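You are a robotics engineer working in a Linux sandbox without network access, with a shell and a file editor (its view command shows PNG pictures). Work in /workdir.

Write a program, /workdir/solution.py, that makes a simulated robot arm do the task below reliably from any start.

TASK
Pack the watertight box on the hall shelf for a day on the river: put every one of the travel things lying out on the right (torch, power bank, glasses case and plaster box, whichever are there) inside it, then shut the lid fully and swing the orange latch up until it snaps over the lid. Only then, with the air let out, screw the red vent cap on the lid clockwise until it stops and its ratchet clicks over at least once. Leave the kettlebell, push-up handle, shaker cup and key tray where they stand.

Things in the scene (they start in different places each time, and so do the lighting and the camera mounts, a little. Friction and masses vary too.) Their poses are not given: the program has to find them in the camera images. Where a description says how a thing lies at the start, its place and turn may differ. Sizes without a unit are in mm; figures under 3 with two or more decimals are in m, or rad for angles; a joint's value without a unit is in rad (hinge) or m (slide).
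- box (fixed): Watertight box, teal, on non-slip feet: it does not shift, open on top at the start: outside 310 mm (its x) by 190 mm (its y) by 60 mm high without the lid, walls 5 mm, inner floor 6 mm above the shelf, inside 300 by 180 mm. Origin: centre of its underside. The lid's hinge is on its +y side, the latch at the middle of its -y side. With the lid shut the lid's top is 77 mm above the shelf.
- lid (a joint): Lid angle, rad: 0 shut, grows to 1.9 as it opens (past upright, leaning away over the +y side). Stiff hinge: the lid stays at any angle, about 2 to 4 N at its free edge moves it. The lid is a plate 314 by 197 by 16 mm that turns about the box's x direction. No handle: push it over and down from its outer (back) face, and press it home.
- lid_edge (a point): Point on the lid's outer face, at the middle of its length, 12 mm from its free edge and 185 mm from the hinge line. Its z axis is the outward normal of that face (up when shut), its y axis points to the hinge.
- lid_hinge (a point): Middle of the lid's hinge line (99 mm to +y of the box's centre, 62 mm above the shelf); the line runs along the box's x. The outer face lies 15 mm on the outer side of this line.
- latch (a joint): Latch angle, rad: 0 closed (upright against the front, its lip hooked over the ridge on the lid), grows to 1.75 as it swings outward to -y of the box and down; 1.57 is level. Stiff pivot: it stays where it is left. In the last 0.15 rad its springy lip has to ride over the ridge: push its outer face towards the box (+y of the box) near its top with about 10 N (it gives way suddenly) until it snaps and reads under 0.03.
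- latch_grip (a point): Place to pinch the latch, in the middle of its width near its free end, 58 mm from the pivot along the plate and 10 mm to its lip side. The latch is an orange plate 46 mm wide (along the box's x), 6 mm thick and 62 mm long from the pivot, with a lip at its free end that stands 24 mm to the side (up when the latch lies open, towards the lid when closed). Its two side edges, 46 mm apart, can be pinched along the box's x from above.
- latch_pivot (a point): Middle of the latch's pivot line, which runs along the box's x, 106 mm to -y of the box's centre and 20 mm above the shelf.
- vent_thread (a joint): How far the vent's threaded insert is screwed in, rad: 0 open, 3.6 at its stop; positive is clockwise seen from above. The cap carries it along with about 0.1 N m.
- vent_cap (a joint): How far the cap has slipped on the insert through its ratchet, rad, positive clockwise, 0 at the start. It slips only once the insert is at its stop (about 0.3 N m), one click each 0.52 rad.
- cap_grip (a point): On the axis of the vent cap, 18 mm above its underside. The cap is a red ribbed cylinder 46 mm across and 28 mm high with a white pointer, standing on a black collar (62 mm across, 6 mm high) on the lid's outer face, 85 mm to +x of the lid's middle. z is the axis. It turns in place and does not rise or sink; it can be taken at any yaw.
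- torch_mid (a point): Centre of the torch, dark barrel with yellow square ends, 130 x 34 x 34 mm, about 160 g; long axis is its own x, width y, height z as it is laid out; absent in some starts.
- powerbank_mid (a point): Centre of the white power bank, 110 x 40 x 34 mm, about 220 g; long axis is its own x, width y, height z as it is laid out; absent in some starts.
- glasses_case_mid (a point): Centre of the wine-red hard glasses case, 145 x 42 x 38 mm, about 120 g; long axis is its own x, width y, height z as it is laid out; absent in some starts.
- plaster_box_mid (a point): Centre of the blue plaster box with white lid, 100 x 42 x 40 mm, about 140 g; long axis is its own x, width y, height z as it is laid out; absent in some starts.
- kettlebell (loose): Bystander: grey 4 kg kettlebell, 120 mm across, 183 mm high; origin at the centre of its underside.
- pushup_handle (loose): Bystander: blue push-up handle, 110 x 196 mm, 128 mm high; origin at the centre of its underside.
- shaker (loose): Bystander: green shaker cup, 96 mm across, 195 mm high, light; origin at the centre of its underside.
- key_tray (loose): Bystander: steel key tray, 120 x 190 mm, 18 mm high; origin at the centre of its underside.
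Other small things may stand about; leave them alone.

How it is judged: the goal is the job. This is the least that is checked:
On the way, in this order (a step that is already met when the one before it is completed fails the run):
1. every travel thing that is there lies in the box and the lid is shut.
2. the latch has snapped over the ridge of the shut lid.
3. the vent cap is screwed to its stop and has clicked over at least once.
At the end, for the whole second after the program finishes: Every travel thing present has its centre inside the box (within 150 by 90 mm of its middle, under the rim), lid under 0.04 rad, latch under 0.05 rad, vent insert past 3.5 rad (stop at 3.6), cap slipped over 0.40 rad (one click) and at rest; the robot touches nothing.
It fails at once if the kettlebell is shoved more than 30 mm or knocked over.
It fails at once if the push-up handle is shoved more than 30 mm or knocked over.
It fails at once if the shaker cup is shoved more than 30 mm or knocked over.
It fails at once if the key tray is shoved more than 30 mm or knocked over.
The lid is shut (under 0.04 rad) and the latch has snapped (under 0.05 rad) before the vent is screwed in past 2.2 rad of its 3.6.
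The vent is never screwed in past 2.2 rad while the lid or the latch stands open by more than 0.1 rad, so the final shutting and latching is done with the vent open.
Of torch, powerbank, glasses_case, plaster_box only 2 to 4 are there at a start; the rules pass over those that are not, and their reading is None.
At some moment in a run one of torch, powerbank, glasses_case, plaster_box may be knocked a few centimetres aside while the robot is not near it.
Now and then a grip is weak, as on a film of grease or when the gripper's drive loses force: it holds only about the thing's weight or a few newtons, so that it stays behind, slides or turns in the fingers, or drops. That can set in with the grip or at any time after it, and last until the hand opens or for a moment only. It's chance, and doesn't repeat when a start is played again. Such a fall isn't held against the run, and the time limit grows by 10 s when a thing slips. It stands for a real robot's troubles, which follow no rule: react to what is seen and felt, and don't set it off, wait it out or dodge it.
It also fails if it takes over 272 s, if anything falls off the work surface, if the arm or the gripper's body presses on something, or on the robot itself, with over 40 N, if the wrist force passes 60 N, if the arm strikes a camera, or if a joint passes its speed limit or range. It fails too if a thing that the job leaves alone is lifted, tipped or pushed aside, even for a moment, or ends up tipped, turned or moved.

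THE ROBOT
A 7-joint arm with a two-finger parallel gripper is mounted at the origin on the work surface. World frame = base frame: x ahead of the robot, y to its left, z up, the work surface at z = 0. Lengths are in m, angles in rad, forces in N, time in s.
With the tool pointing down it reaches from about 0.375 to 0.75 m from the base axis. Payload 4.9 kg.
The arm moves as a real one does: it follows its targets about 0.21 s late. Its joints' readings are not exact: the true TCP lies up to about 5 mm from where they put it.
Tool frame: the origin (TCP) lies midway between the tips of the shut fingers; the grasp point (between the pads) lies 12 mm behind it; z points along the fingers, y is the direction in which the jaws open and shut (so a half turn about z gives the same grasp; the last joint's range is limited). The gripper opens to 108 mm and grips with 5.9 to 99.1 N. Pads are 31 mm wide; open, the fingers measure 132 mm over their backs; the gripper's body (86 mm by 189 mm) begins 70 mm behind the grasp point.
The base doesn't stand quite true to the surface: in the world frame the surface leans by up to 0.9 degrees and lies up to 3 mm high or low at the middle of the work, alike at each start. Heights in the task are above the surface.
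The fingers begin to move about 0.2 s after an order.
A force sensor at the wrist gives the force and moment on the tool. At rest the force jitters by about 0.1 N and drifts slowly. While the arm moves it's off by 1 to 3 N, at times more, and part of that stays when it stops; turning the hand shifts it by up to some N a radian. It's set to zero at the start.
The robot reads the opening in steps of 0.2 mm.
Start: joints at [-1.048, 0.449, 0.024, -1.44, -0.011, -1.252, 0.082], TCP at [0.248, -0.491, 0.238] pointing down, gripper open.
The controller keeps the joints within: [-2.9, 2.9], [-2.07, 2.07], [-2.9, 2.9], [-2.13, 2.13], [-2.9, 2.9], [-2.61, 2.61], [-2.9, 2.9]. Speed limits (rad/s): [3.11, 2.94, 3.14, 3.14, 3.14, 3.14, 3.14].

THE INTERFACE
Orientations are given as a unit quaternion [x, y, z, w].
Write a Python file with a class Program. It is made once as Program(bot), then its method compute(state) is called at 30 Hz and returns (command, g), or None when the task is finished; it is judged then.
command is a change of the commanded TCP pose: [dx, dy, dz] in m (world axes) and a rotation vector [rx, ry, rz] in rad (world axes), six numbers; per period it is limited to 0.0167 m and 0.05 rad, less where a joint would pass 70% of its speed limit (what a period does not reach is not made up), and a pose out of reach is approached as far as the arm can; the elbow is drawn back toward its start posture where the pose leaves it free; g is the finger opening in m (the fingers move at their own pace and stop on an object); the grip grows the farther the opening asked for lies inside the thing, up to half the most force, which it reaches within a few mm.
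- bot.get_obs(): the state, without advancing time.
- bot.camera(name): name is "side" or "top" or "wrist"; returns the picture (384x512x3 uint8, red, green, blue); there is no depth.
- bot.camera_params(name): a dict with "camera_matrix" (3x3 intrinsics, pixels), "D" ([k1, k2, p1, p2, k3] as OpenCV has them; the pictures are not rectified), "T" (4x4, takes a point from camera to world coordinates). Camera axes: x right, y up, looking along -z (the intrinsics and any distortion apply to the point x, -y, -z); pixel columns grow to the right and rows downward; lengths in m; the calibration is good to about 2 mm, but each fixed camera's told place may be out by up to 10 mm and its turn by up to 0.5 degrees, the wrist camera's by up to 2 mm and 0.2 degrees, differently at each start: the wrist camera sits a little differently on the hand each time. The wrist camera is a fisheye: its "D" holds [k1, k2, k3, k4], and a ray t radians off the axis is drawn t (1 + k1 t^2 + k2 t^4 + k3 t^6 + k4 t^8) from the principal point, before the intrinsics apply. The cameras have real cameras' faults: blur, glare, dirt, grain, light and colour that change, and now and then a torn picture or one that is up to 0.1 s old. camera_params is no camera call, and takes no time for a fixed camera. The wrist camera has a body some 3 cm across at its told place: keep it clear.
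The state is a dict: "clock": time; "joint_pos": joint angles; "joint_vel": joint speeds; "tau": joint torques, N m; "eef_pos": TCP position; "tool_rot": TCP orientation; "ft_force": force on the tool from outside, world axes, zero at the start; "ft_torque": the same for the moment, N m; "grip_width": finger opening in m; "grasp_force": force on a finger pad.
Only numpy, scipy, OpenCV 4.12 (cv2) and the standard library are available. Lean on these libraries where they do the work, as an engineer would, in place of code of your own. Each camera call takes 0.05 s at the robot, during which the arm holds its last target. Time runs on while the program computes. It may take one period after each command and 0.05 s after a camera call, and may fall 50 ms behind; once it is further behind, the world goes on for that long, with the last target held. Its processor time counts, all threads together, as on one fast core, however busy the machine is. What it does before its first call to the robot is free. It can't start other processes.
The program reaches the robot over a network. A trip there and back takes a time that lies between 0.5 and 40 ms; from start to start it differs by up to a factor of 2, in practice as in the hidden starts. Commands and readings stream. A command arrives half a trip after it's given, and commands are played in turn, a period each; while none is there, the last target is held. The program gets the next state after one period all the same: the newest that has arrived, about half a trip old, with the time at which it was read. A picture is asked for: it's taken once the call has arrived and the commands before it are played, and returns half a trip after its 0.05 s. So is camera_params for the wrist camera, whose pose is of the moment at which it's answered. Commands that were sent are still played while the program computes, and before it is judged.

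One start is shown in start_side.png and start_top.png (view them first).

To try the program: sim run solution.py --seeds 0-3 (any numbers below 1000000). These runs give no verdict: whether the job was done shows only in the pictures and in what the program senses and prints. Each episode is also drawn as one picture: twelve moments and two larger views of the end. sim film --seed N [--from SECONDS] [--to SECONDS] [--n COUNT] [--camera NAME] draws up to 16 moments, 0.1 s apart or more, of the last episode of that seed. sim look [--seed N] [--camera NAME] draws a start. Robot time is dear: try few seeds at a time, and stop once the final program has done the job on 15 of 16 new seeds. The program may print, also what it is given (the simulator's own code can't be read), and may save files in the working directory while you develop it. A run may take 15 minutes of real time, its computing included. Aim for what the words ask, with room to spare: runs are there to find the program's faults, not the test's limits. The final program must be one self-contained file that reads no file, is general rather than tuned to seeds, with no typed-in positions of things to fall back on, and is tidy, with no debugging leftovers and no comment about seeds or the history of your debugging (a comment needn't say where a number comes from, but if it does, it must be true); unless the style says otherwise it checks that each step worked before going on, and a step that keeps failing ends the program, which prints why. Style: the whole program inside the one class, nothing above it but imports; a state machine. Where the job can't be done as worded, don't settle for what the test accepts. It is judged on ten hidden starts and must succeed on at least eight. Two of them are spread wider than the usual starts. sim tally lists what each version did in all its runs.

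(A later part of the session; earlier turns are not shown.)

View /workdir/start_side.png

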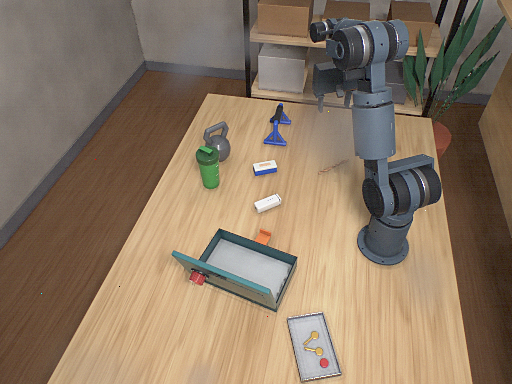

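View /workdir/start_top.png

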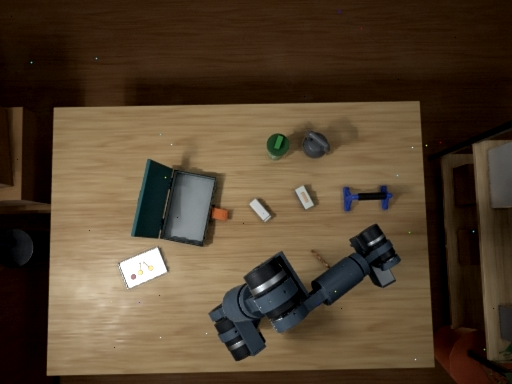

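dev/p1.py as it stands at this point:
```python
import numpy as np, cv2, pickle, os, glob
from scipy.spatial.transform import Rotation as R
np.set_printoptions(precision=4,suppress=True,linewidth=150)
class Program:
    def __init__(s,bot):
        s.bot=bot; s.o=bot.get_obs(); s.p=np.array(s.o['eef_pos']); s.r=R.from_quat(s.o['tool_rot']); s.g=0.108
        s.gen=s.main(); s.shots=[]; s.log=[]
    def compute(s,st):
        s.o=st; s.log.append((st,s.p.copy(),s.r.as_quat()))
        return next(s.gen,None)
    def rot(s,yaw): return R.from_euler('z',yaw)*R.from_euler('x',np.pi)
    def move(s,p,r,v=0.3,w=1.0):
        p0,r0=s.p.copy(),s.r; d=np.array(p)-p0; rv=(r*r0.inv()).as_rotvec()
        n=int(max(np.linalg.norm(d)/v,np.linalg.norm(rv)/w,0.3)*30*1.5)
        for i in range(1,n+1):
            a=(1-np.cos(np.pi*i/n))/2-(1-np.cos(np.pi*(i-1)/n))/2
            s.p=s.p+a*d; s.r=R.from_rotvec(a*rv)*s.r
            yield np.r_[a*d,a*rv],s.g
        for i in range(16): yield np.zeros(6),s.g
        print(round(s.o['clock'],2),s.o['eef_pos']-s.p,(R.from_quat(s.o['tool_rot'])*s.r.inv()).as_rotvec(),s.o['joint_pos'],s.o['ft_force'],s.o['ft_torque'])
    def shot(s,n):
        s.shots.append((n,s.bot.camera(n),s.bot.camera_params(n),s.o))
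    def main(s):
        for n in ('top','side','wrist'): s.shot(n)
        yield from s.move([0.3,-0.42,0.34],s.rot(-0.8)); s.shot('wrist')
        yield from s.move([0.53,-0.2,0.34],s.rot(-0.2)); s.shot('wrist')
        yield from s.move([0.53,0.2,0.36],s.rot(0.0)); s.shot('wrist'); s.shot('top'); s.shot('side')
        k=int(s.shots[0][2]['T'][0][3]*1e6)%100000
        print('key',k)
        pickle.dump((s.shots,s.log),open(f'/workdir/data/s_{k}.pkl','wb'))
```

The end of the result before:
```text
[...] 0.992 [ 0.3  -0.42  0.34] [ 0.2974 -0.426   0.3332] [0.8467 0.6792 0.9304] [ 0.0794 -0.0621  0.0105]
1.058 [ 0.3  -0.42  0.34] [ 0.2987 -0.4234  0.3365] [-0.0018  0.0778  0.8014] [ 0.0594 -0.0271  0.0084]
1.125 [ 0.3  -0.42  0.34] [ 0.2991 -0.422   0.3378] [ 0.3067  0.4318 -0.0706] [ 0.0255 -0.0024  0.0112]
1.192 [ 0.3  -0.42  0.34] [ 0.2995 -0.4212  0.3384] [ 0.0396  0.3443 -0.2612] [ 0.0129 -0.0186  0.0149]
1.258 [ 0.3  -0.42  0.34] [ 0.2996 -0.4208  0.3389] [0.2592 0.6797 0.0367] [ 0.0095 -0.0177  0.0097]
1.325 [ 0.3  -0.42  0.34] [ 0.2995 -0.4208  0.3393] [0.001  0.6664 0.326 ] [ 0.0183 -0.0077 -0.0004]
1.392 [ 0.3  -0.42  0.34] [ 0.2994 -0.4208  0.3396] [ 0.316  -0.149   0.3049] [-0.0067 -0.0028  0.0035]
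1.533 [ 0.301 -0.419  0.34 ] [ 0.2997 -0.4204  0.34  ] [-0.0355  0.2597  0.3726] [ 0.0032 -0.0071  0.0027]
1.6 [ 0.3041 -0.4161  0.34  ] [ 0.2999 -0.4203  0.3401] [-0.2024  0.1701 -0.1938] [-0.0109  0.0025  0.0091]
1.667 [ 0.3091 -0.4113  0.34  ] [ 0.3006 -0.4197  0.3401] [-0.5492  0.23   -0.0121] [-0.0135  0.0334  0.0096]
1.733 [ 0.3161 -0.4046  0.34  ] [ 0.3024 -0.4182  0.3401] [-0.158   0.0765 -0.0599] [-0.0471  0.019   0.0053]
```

```bash
cd /workdir; python3 - <<'E'
s=open('dev/p1.py').read()
i=s.index('    def main')
s=s[:i].replace("        print(round","        if 0: print(round")+'''    def main(s):
        for n in ('top','side'): s.shot(n)
        for az,r,t in ((-0.7,0.53,0.15),(-0.4,0.58,0.35),(-0.1,0.5,0.1),(0.32,0.54,0.1)):
            yield from s.move([r*np.cos(az),r*np.sin(az),0.40],R.from_euler('z',az)*R.from_euler('y',-t)*R.from_euler('x',np.pi),v=0.4); s.shot('wrist')
        k=int(s.shots[0][2]['T'][0][3]*1e6)%100000
        print('key',k)
        pickle.dump((s.shots,s.log),open(f'/workdir/data/s_{k}.pkl','wb'))
'''
open('dev/p2.py','w').write(s)
E
for s in 0 1 4 8 13 15 18 20 22 23 24 26 29 35; do sim run dev/p2.py --seeds $s | head -1; mv data/s_*.pkl data/b$s.pkl; done
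python3 -c "
import cv2,numpy as np,pickle
rows=[]
for i in [0,24,35,23,18,22]:
    sh,_=pickle.load(open(f'data/b{i}.pkl','rb'))
    rows.append(np.hstack([sh[j][1][:300,:,::-1] for j in (1,2,3,4)]))
cv2.imwrite('m.png',np.vstack(rows))
"
```

View /workdir/m.png

```text
seed 0: ran (6.95 s)
seed 1: ran (6.96 s)
seed 4: ran (6.97 s)
seed 8: ran (6.97 s)
seed 13: ran (6.95 s)
seed 15: ran (6.97 s)
seed 18: ran (6.97 s)
seed 20: ran (7.0 s)
seed 22: ran (6.97 s)
seed 23: ran (6.96 s)
seed 24: ran (6.99 s)
seed 26: ran (6.93 s)
seed 29: ran (6.97 s)
seed 35: ran (6.97 s)
```

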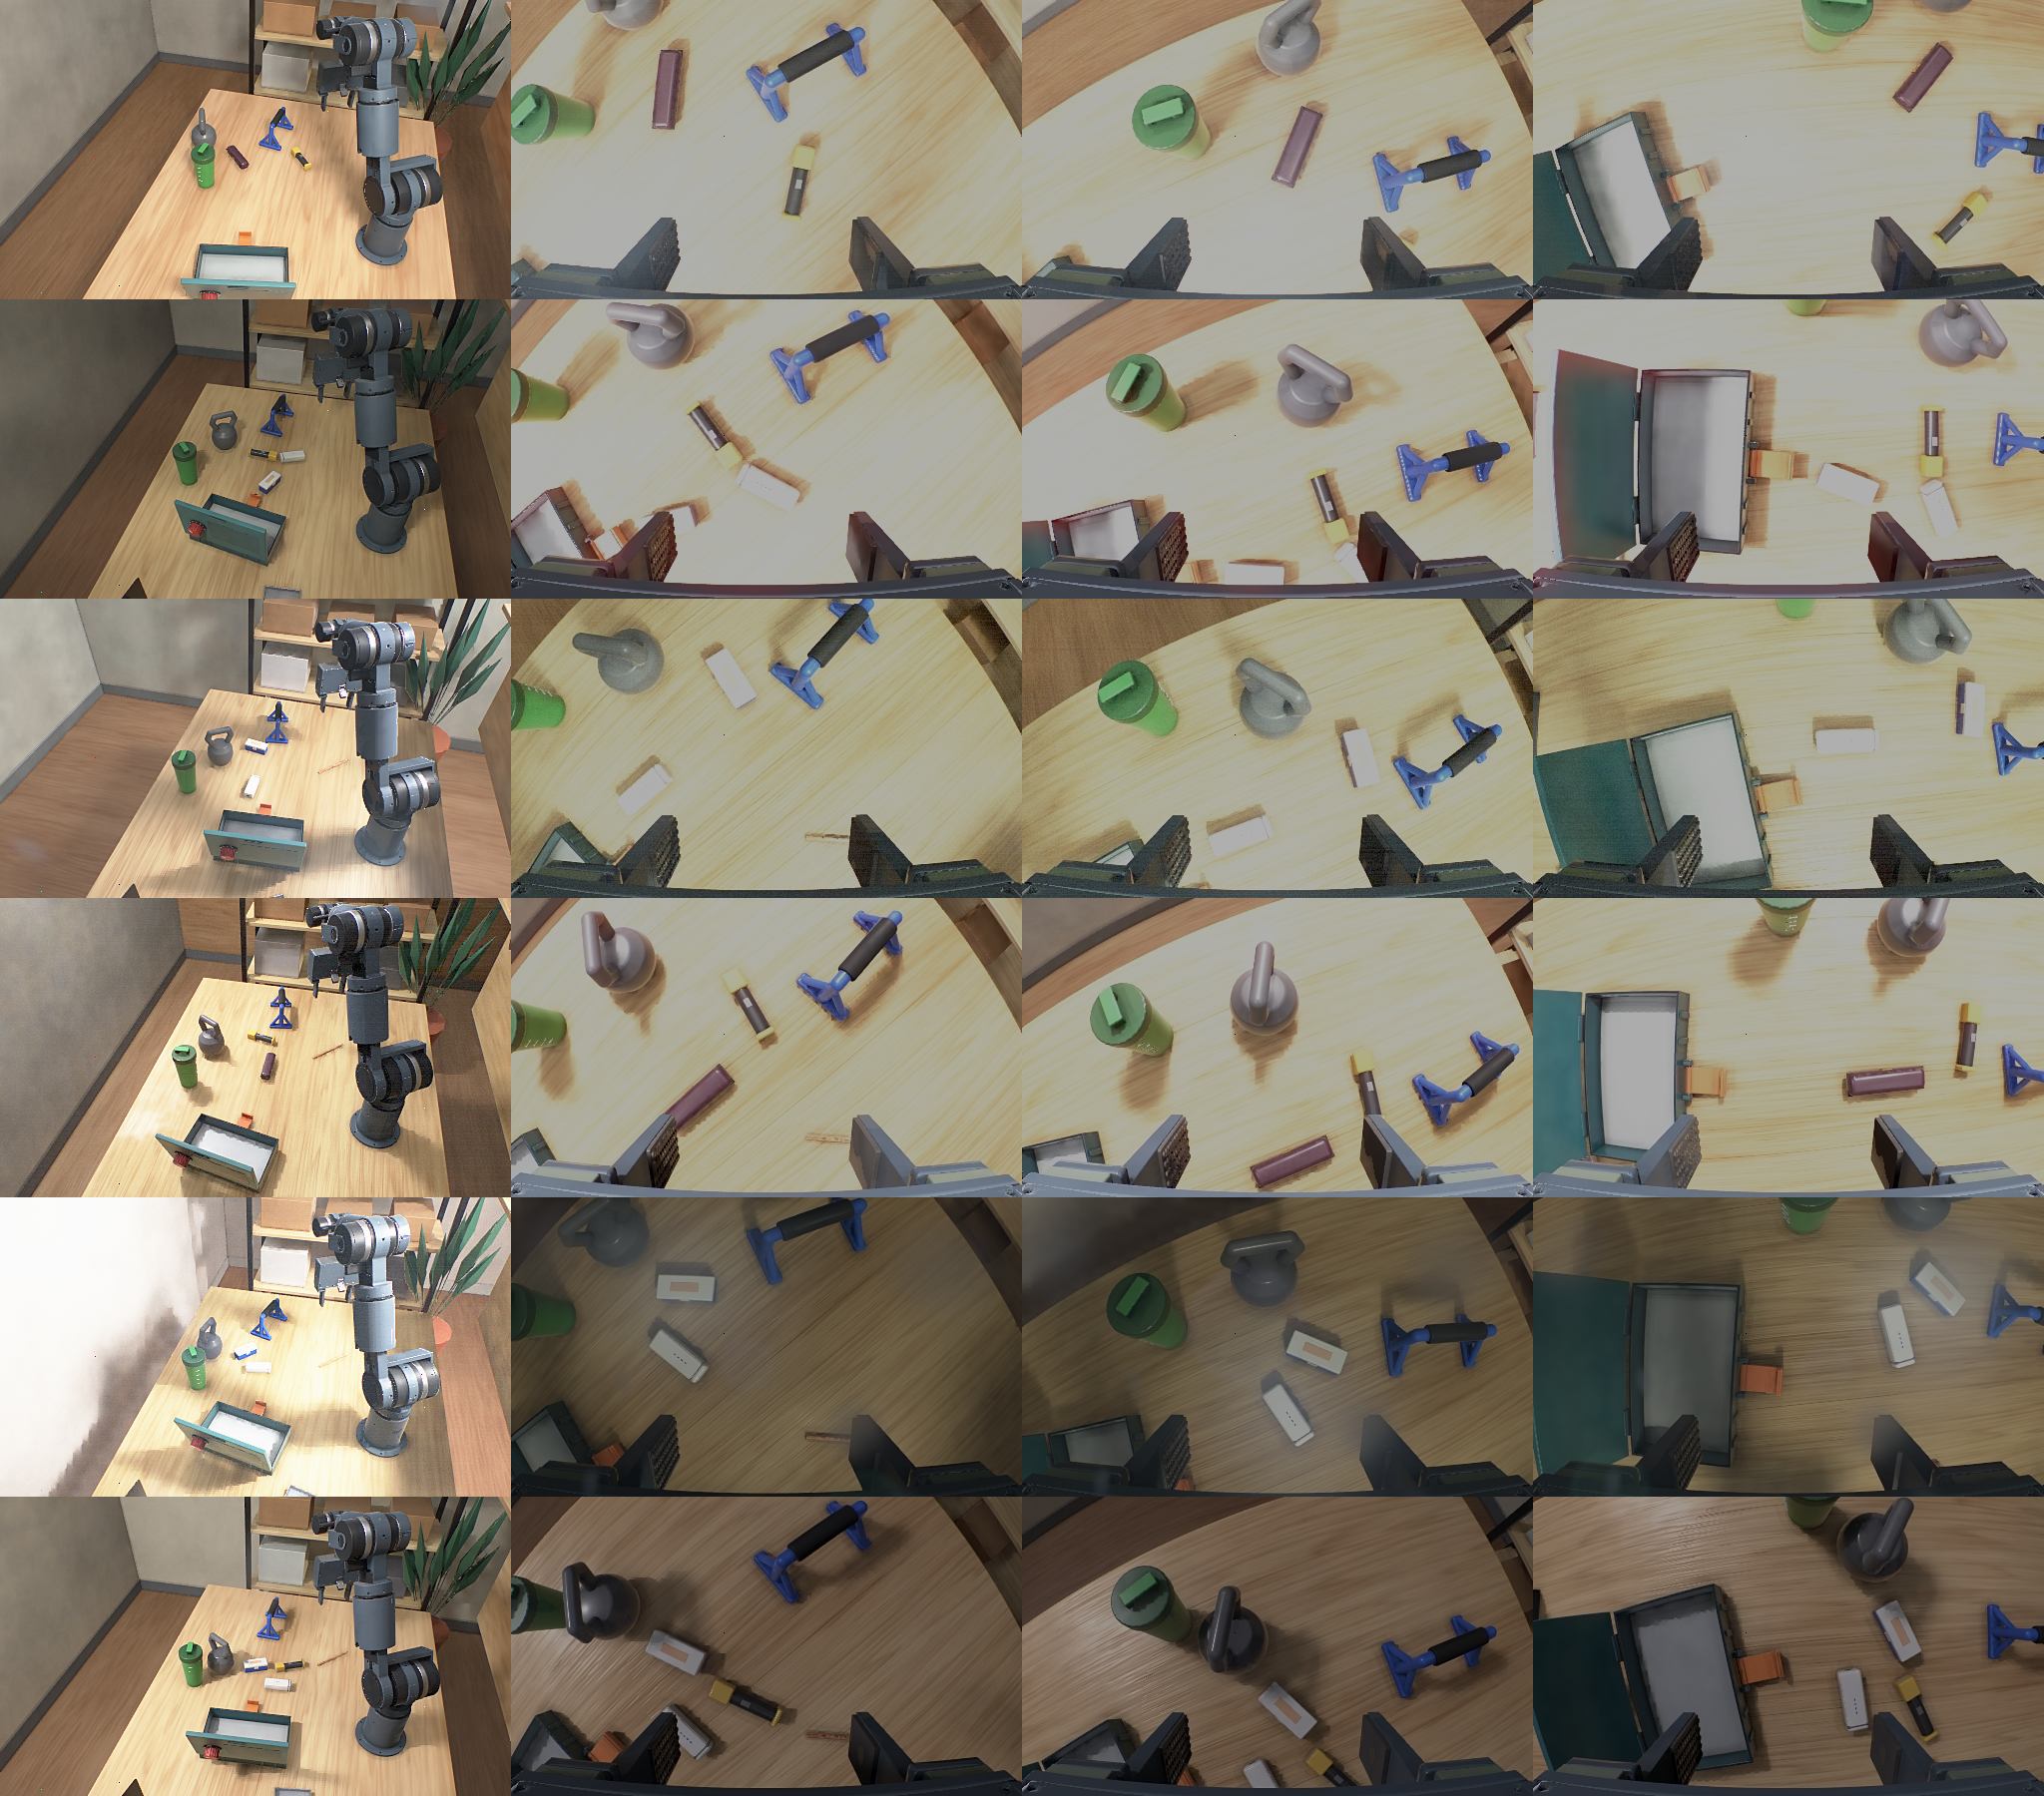

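```bash
cd /workdir; cat > dev/v.py <<'E'
import cv2,numpy as np,pickle
def load(n):
    sh,_=pickle.load(open(f'/workdir/data/{n}.pkl','rb')); return sh
def proj(name,cp,P):
    T=np.array(cp['T']);K=cp['camera_matrix'];D=cp['D']
    c=(P-T[:3,3])@T[:3,:3]*[1,-1,-1]
    if name=='wrist':
        r=np.hypot(c[...,0],c[...,1])+1e-12;t=np.arctan2(r,c[...,2]);s=t*(1+D[0]*t*t)/r
    else: s=1/c[...,2]
    return np.stack([K[0,0]*c[...,0]*s+K[0,2],K[1,1]*c[...,1]*s+K[1,2]],-1)
def ortho(sh,z,x0=0.25,x1=0.95,y0=-0.7,y1=0.5,res=0.002,img=None):
    X,Y=np.meshgrid(np.arange(x1,x0,-res),np.arange(y1,y0,-res),indexing='ij')
    uv=proj(sh[0],sh[2],np.stack([X,Y,X*0+z],-1)).astype(np.float32)
    return cv2.remap(sh[1] if img is None else img,uv[...,0],uv[...,1],cv2.INTER_CUBIC)
E
python3 -c "
import sys;sys.path.insert(0,'dev')
from v import *
rows=[]
for i in [0,24,35,18,22]:
    sh=load(f'b{i}');im=sh[4][1][:300].astype(np.float32);im=cv2.GaussianBlur(im,(0,0),0.8)
    l=np.log(im+8);l-=np.median(l.reshape(-1,3),0)
    L=l.mean(2);Y=(l[...,0]+l[...,1])/2-l[...,2];M=l[...,0]-l[...,1]
    print(i,np.median(im.reshape(-1,3),0),im.max((0,1)))
    rows.append(np.hstack([128+L*120,128+Y*250,128+M*350]).clip(0,255))
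cv2.imwrite('m.png',np.vstack(rows))
a=load('a4');b=load('a2');c=load('a3')
cv2.imwrite('m2.png',np.vstack([np.hstack([cv2.resize(x[5][1][20:290,60:444,::-1],None,fx=2.5,fy=2.5,interpolation=cv2.INTER_CUBIC) for x in (a,b)]),np.hstack([cv2.resize(x[:270,-384:,::-1],None,fx=2.5,fy=2.5,interpolation=cv2.INTER_CUBIC) for x in (a[4][1],load('b23')[3][1])])]))
"
```

View /workdir/m.png

View /workdir/m2.png

```text
0 [174.45125 171.53659 150.54108] [175. 175. 175.]
24 [173.58476 169.2661  149.75706] [175. 175. 175.]
35 [171.37631 166.60498 134.16147] [175. 175. 175.]
18 [91.856926 82.597176 66.67729 ] [162.73051 162.05692 158.3976 ]
22 [102.18394  85.45899  68.08755] [162.70851 152.14825 143.41957]
[ WARN:0@0.089] global loadsave.cpp:1063 imwrite_ Unsupported depth image for selected encoder is fallbacked to CV_8U.
```

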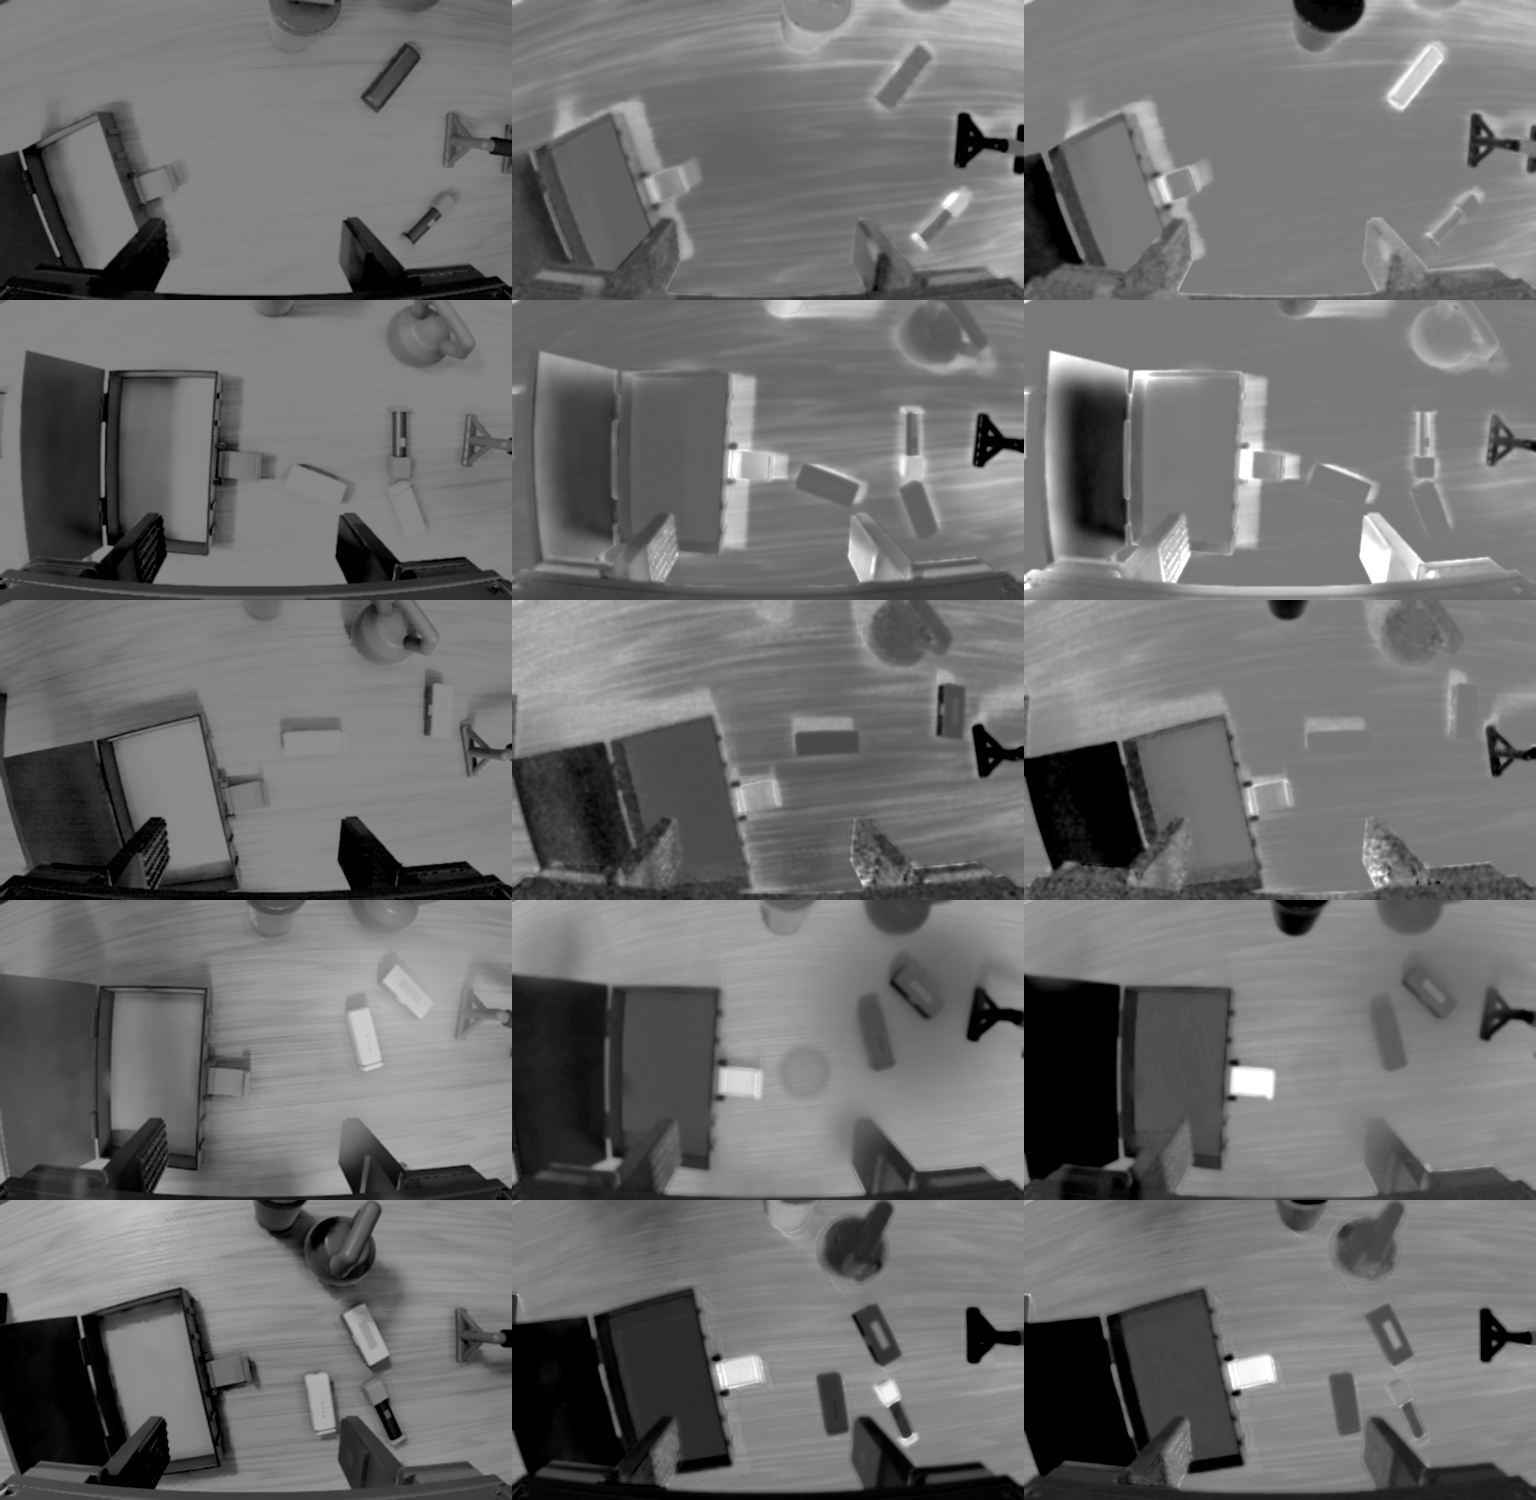

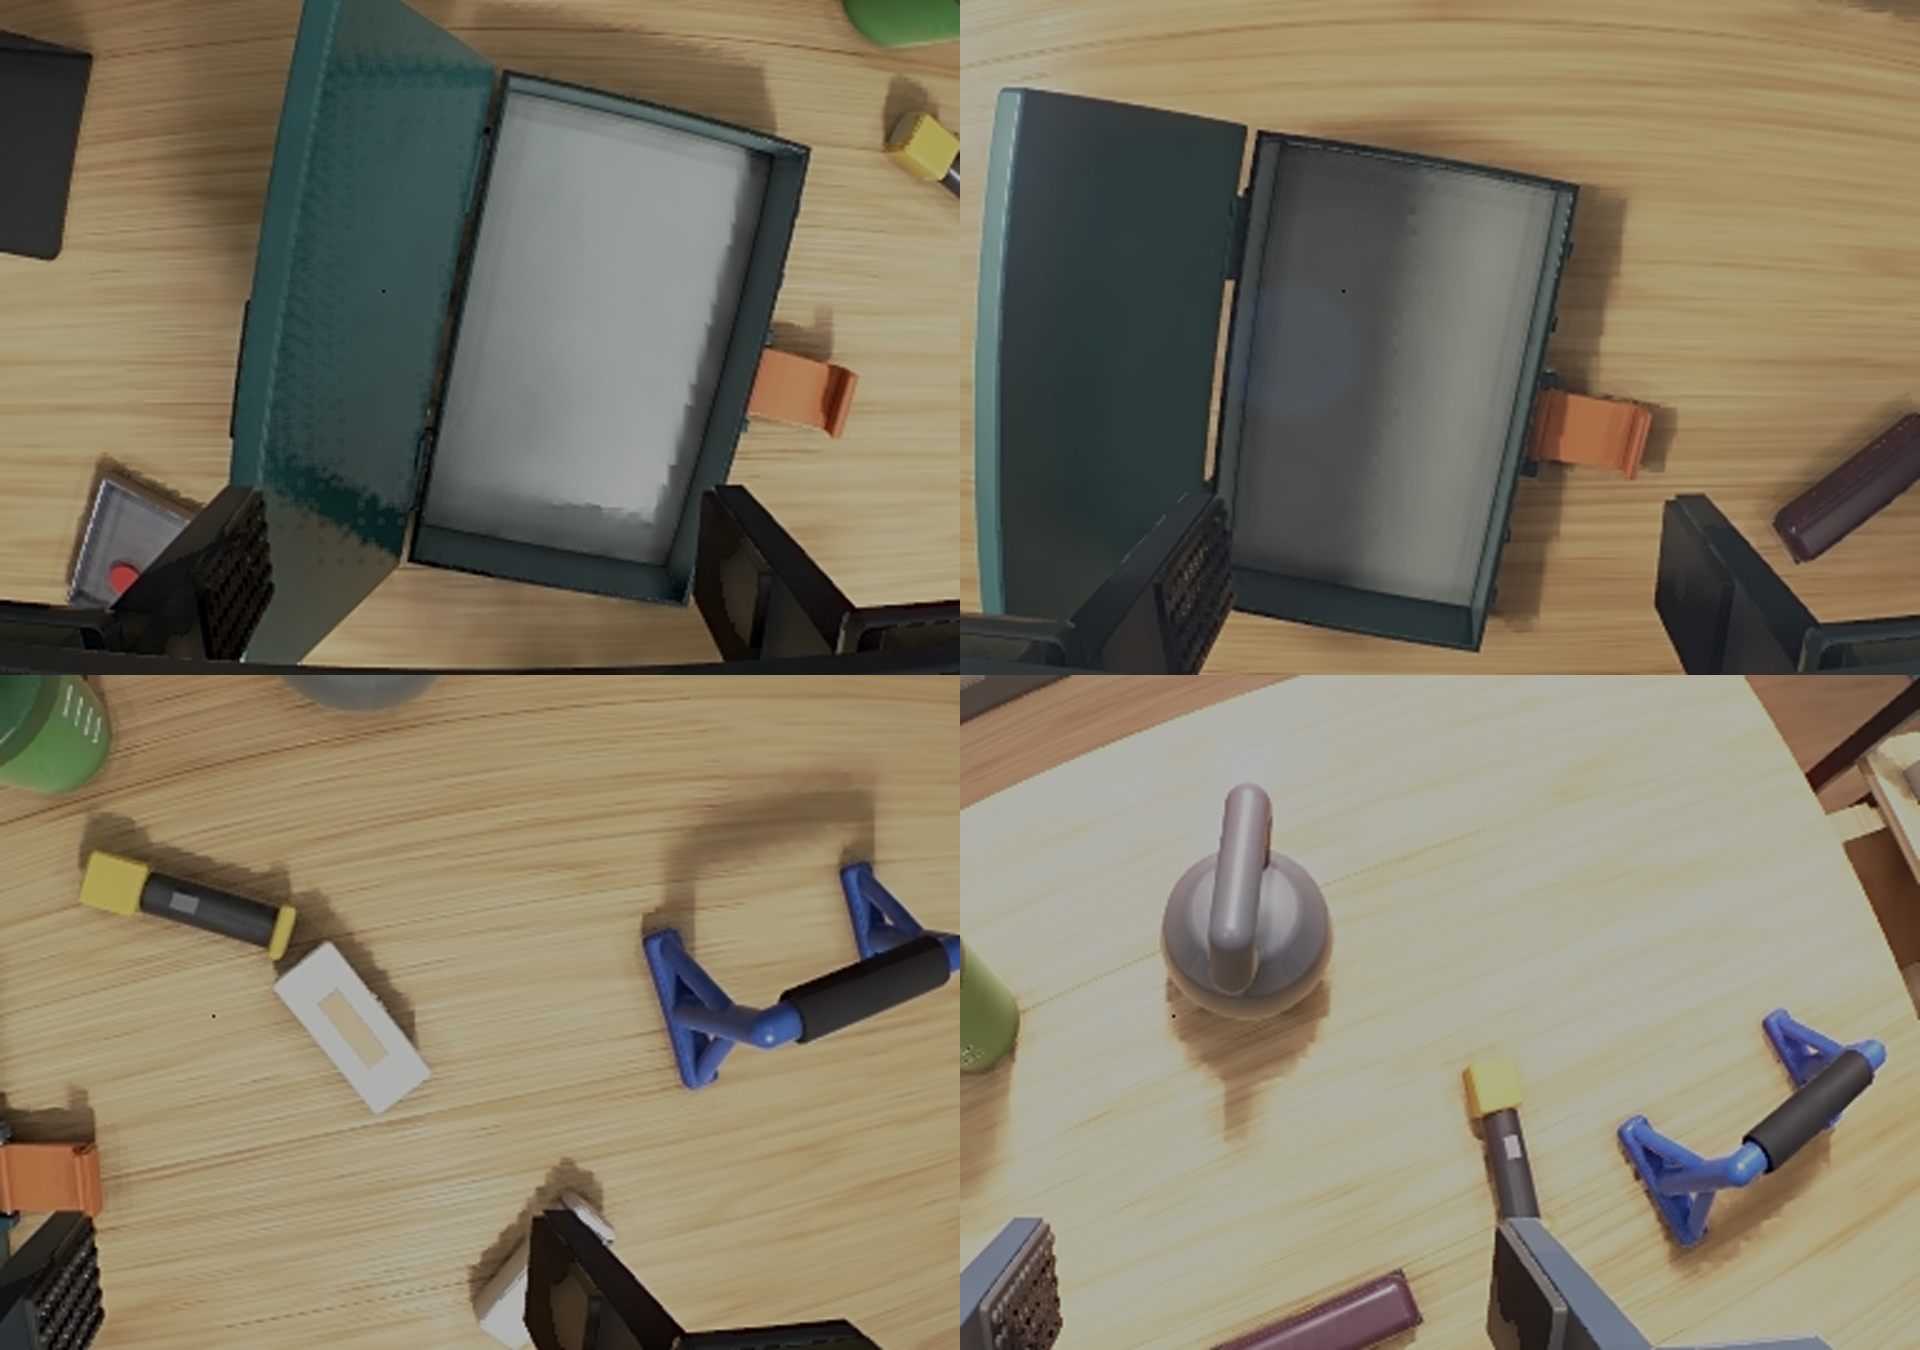

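```bash
cd /workdir; cat > dev/o.py <<'E'
import sys;sys.path.insert(0,'dev')
from v import *
def grid(im,x1,y1,res):
    im=np.ascontiguousarray(im[...,::-1])
    for k in range(0,max(im.shape),int(round(0.05/res))):
        cv2.line(im,(k,0),(k,10),(0,0,255));cv2.line(im,(0,k),(10,k),(0,0,255))
    return im
sh=load('b23')
rows=[]
for z in (0.01,0.055,0.11,0.17):
    a=[ortho(sh[j],z,0.45,0.9,-0.65,0.05,0.001).astype(float) for j in (2,3)]
    rows.append(grid(((a[0]+a[1])/2*1.4).clip(0,255).astype(np.uint8),0,0,0.001))
cv2.imwrite('m.png',np.vstack([np.hstack(rows[:2]),np.hstack(rows[2:])]))
E
python3 dev/o.py; python3 -c "
import cv2,numpy as np
a=[cv2.resize(cv2.imread(f'looks/side_{i}.png')[70:220,150:330],None,fx=4,fy=4,interpolation=cv2.INTER_CUBIC) for i in (7,19)]
cv2.imwrite('m2.png',np.hstack(a))"
```

View /workdir/m.png

View /workdir/m2.png

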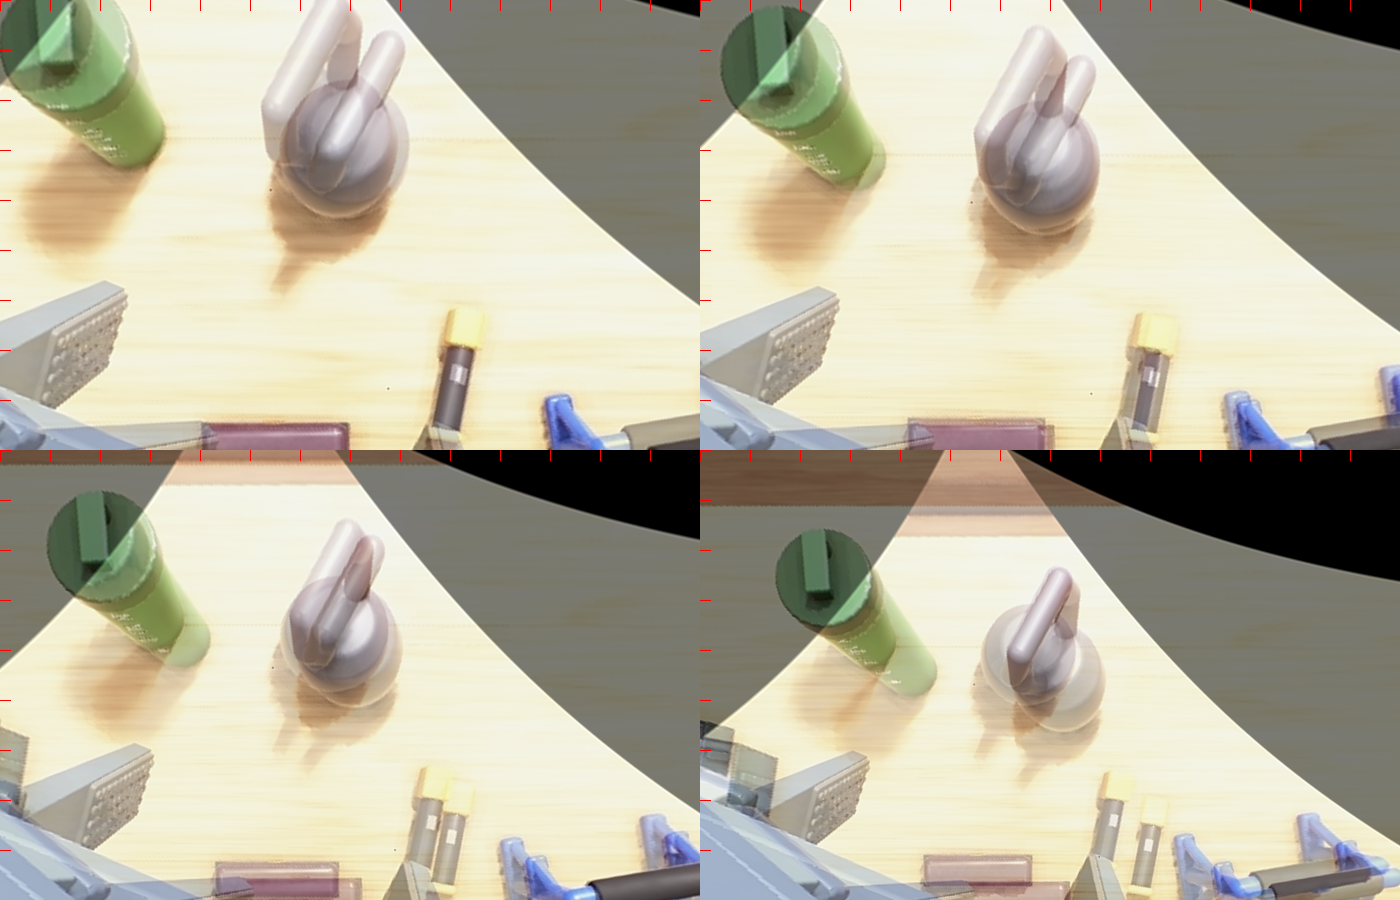

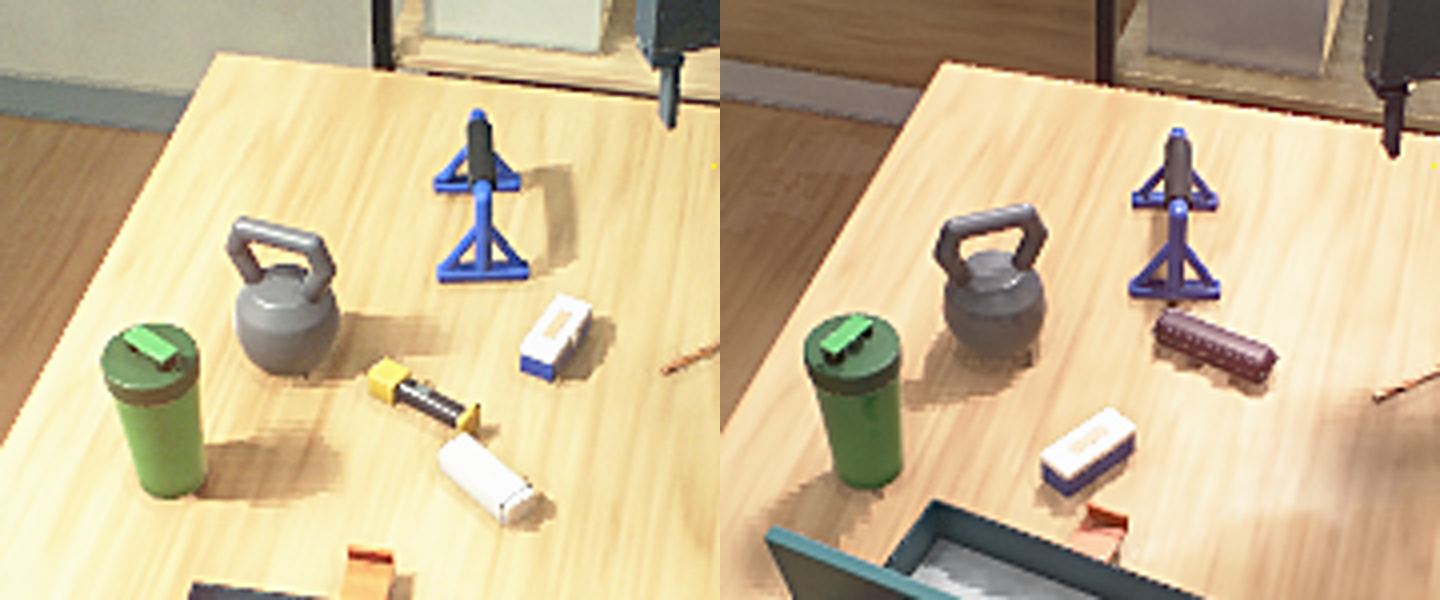

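```bash
cd /workdir; python3 - <<'E'
s=open('dev/p1.py').read()
i=s.index('    def main')
s=s[:i]+'''    def main(s):
        yield from s.move([0.45,-0.2,0.4],s.rot(0),v=0.5)
        yield from s.move([0.3,0.55,0.55],s.rot(0),v=0.5); s.shot('side')
        s.g=0.0
        yield from s.move([0.3,0.55,0.55],s.rot(1.57),w=2); s.shot('side'); s.shot('wrist')
        yield from s.move([0.05,0.5,0.3],s.rot(1.57),v=0.5)
        yield from s.move([0.05,0.5,0.02],s.rot(1.57))
        f0=s.o['ft_force'].copy()
        for i in range(120):
            df=s.o['ft_force']-f0
            if df[2]>0.5 or i%10==0: print(i,round(s.p[2],4),s.o['eef_pos'],df,s.o['grip_width'],s.o['grasp_force'])
            if df[2]>4: break
            s.p[2]-=0.0003; yield np.array([0,0,-0.0003,0,0,0]),s.g
        for i in range(15):
            print(i,round(s.p[2],4),s.o['eef_pos'],s.o['ft_force']-f0); yield np.zeros(6),s.g
        pickle.dump((s.shots,s.log),open(f'/workdir/data/hand.pkl','wb'))
'''
open('dev/p3.py','w').write(s)
E
sim run dev/p3.py --seeds 2; python3 -c "
import sys;sys.path.insert(0,'dev')
from v import *
from scipy.spatial.transform import Rotation as R
sh=load('hand');o=[]
for s in sh[:2]:
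    im=cv2.resize(s[1][...,::-1],None,fx=3,fy=3,interpolation=cv2.INTER_CUBIC)
    P=np.array([[x,y,z] for x in(-.043,.043) for y in(-.0945,.0945) for z in(-.082,-.16)]+[[0,0,0],[.083,0,-.189]])
    uv=proj('side',s[2],R.from_quat(s[3]['tool_rot']).apply(P)+s[3]['eef_pos'])*3+1
    for u in uv: cv2.circle(im,tuple(int(k) for k in u),3,(0,0,255),-1)
    c=uv.mean(0).astype(int);o.append(cv2.getRectSubPix(im,(800,800),(float(c[0]),float(c[1]))))
cv2.imwrite('m.png',np.hstack(o))"
```

View /workdir/m.png

```text
seed 2: ran (13.49 s)
  peaks (forces smoothed over 0.04 s; joint_speed as a share of its limit): {'wrist_N': 46.27, 'joint_speed': 0.66}
  printed:
    2.16 [-0.0004 -0.0009  0.    ] [-0.0006 -0.     -0.0015] [-0.5406  0.2295  0.2724 -1.302  -0.0619 -1.6181 -0.2764] [ 0.0896 -0.1481  0.0175] [ 0.0274 -0.0192 -0.0037]
    5.03 [ 0.0103 -0.0474 -0.0124] [-0.0129 -0.0187  0.0214] [ 0.7327  0.6683  1.7202 -0.3487 -1.3169 -2.455   1.242 ] [ 0.2452 -0.1698 -0.1821] [0.0582 0.0191 0.0014]
    6.79 [ 0.0122 -0.0483 -0.014 ] [ 0.0124 -0.0162 -0.2185] [ 0.7386  0.588   1.2664 -0.4246 -0.8389 -2.3172 -0.0523] [ 0.2268  0.3261 -0.2994] [0.036  0.0245 0.0059]
    8.54 [ 0.0147 -0.0473 -0.0107] [ 0.0147 -0.0156 -0.2162] [ 1.0271  0.1245  0.5907 -1.7521 -0.0908 -1.2749  0.2861] [ 0.088   0.0301 -0.1131] [ 0.0362  0.0268 -0.0036]
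    10.44 [ 0.0141 -0.0468 -0.0101] [ 0.0165 -0.0156 -0.2154] [ 1.4078  0.5636  0.1607 -2.0497 -0.2043 -0.5279  0.3651] [ 0.1568 -0.0587  0.0166] [ 0.0388  0.0322 -0.0026]
    0 0.02 [0.0641 0.4532 0.0099] [0. 0. 0.] 0.000477 0.0
    10 0.017 [0.064  0.4531 0.0081] [-0.08    0.2928  0.0373] 0.000477 0.0
    20 0.014 [0.064  0.453  0.0051] [-0.5011  0.1856  0.3878] 0.000477 0.0
    25 0.0125 [0.064  0.453  0.0036] [-0.4448  0.4844  0.5747] 0.000477 0.0
    26 0.0122 [0.064  0.453  0.0033] [-0.3496 -0.0672  0.5228] 0.000477 0.0
    30 0.011 [0.064  0.453  0.0021] [-0.4301 -0.2861  0.0124] 0.000477 0.0
    37 0.0089 [0.064  0.453  0.0001] [-2.5247 -2.7643 17.3205] 0.000477 8.914865813767392
    0 0.0089 [0.064  0.453  0.0001] [-2.5247 -2.7643 17.3205]
    1 0.0089 [0.064 0.453 0.   ] [-3.813  -5.5302 27.8243]
    2 0.0089 [0.064  0.453  0.0001] [-3.6425 -5.7562 24.7738]
    3 0.0089 [0.064 0.453 0.   ] [-4.3026 -5.4101 30.5501]
    4 0.0089 [0.064 0.453 0.   ] [-4.4599 -7.7425 35.1979]
    5 0.0089 [0.064 0.453 0.   ] [-5.0184 -7.8482 37.8341]
    6 0.0089 [0.064 0.453 0.   ] [-5.0032 -8.3079 39.4788]
    7 0.0089 [0.064 0.453 0.   ] [-5.309  -8.5661 40.8751]
    8 0.0089 [0.0641 0.453  0.    ] [-5.4991 -9.4121 42.3612]
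    9 0.0089 [0.0641 0.453  0.    ] [-5.2889 -9.3872 42.9088]
    10 0.0089 [0.0641 0.453  0.    ] [-5.5769 -9.5446 43.3988]
    11 0.0089 [0.0641 0.453  0.    ] [-5.7949 -9.8482 43.6746]
    12 0.0089 [0.0641 0.453  0.    ] [-5.715  -9.6906 43.7574]
    13 0.0089 [0.0641 0.453  0.    ] [-5.6582 -9.5433 43.98  ]
    14 0.0089 [0.0641 0.453  0.    ] [-5.6197 -9.6474 44.267 ]
seed 2 drawn, picture: /workdir/pics/film_22_2.png
1 run
```

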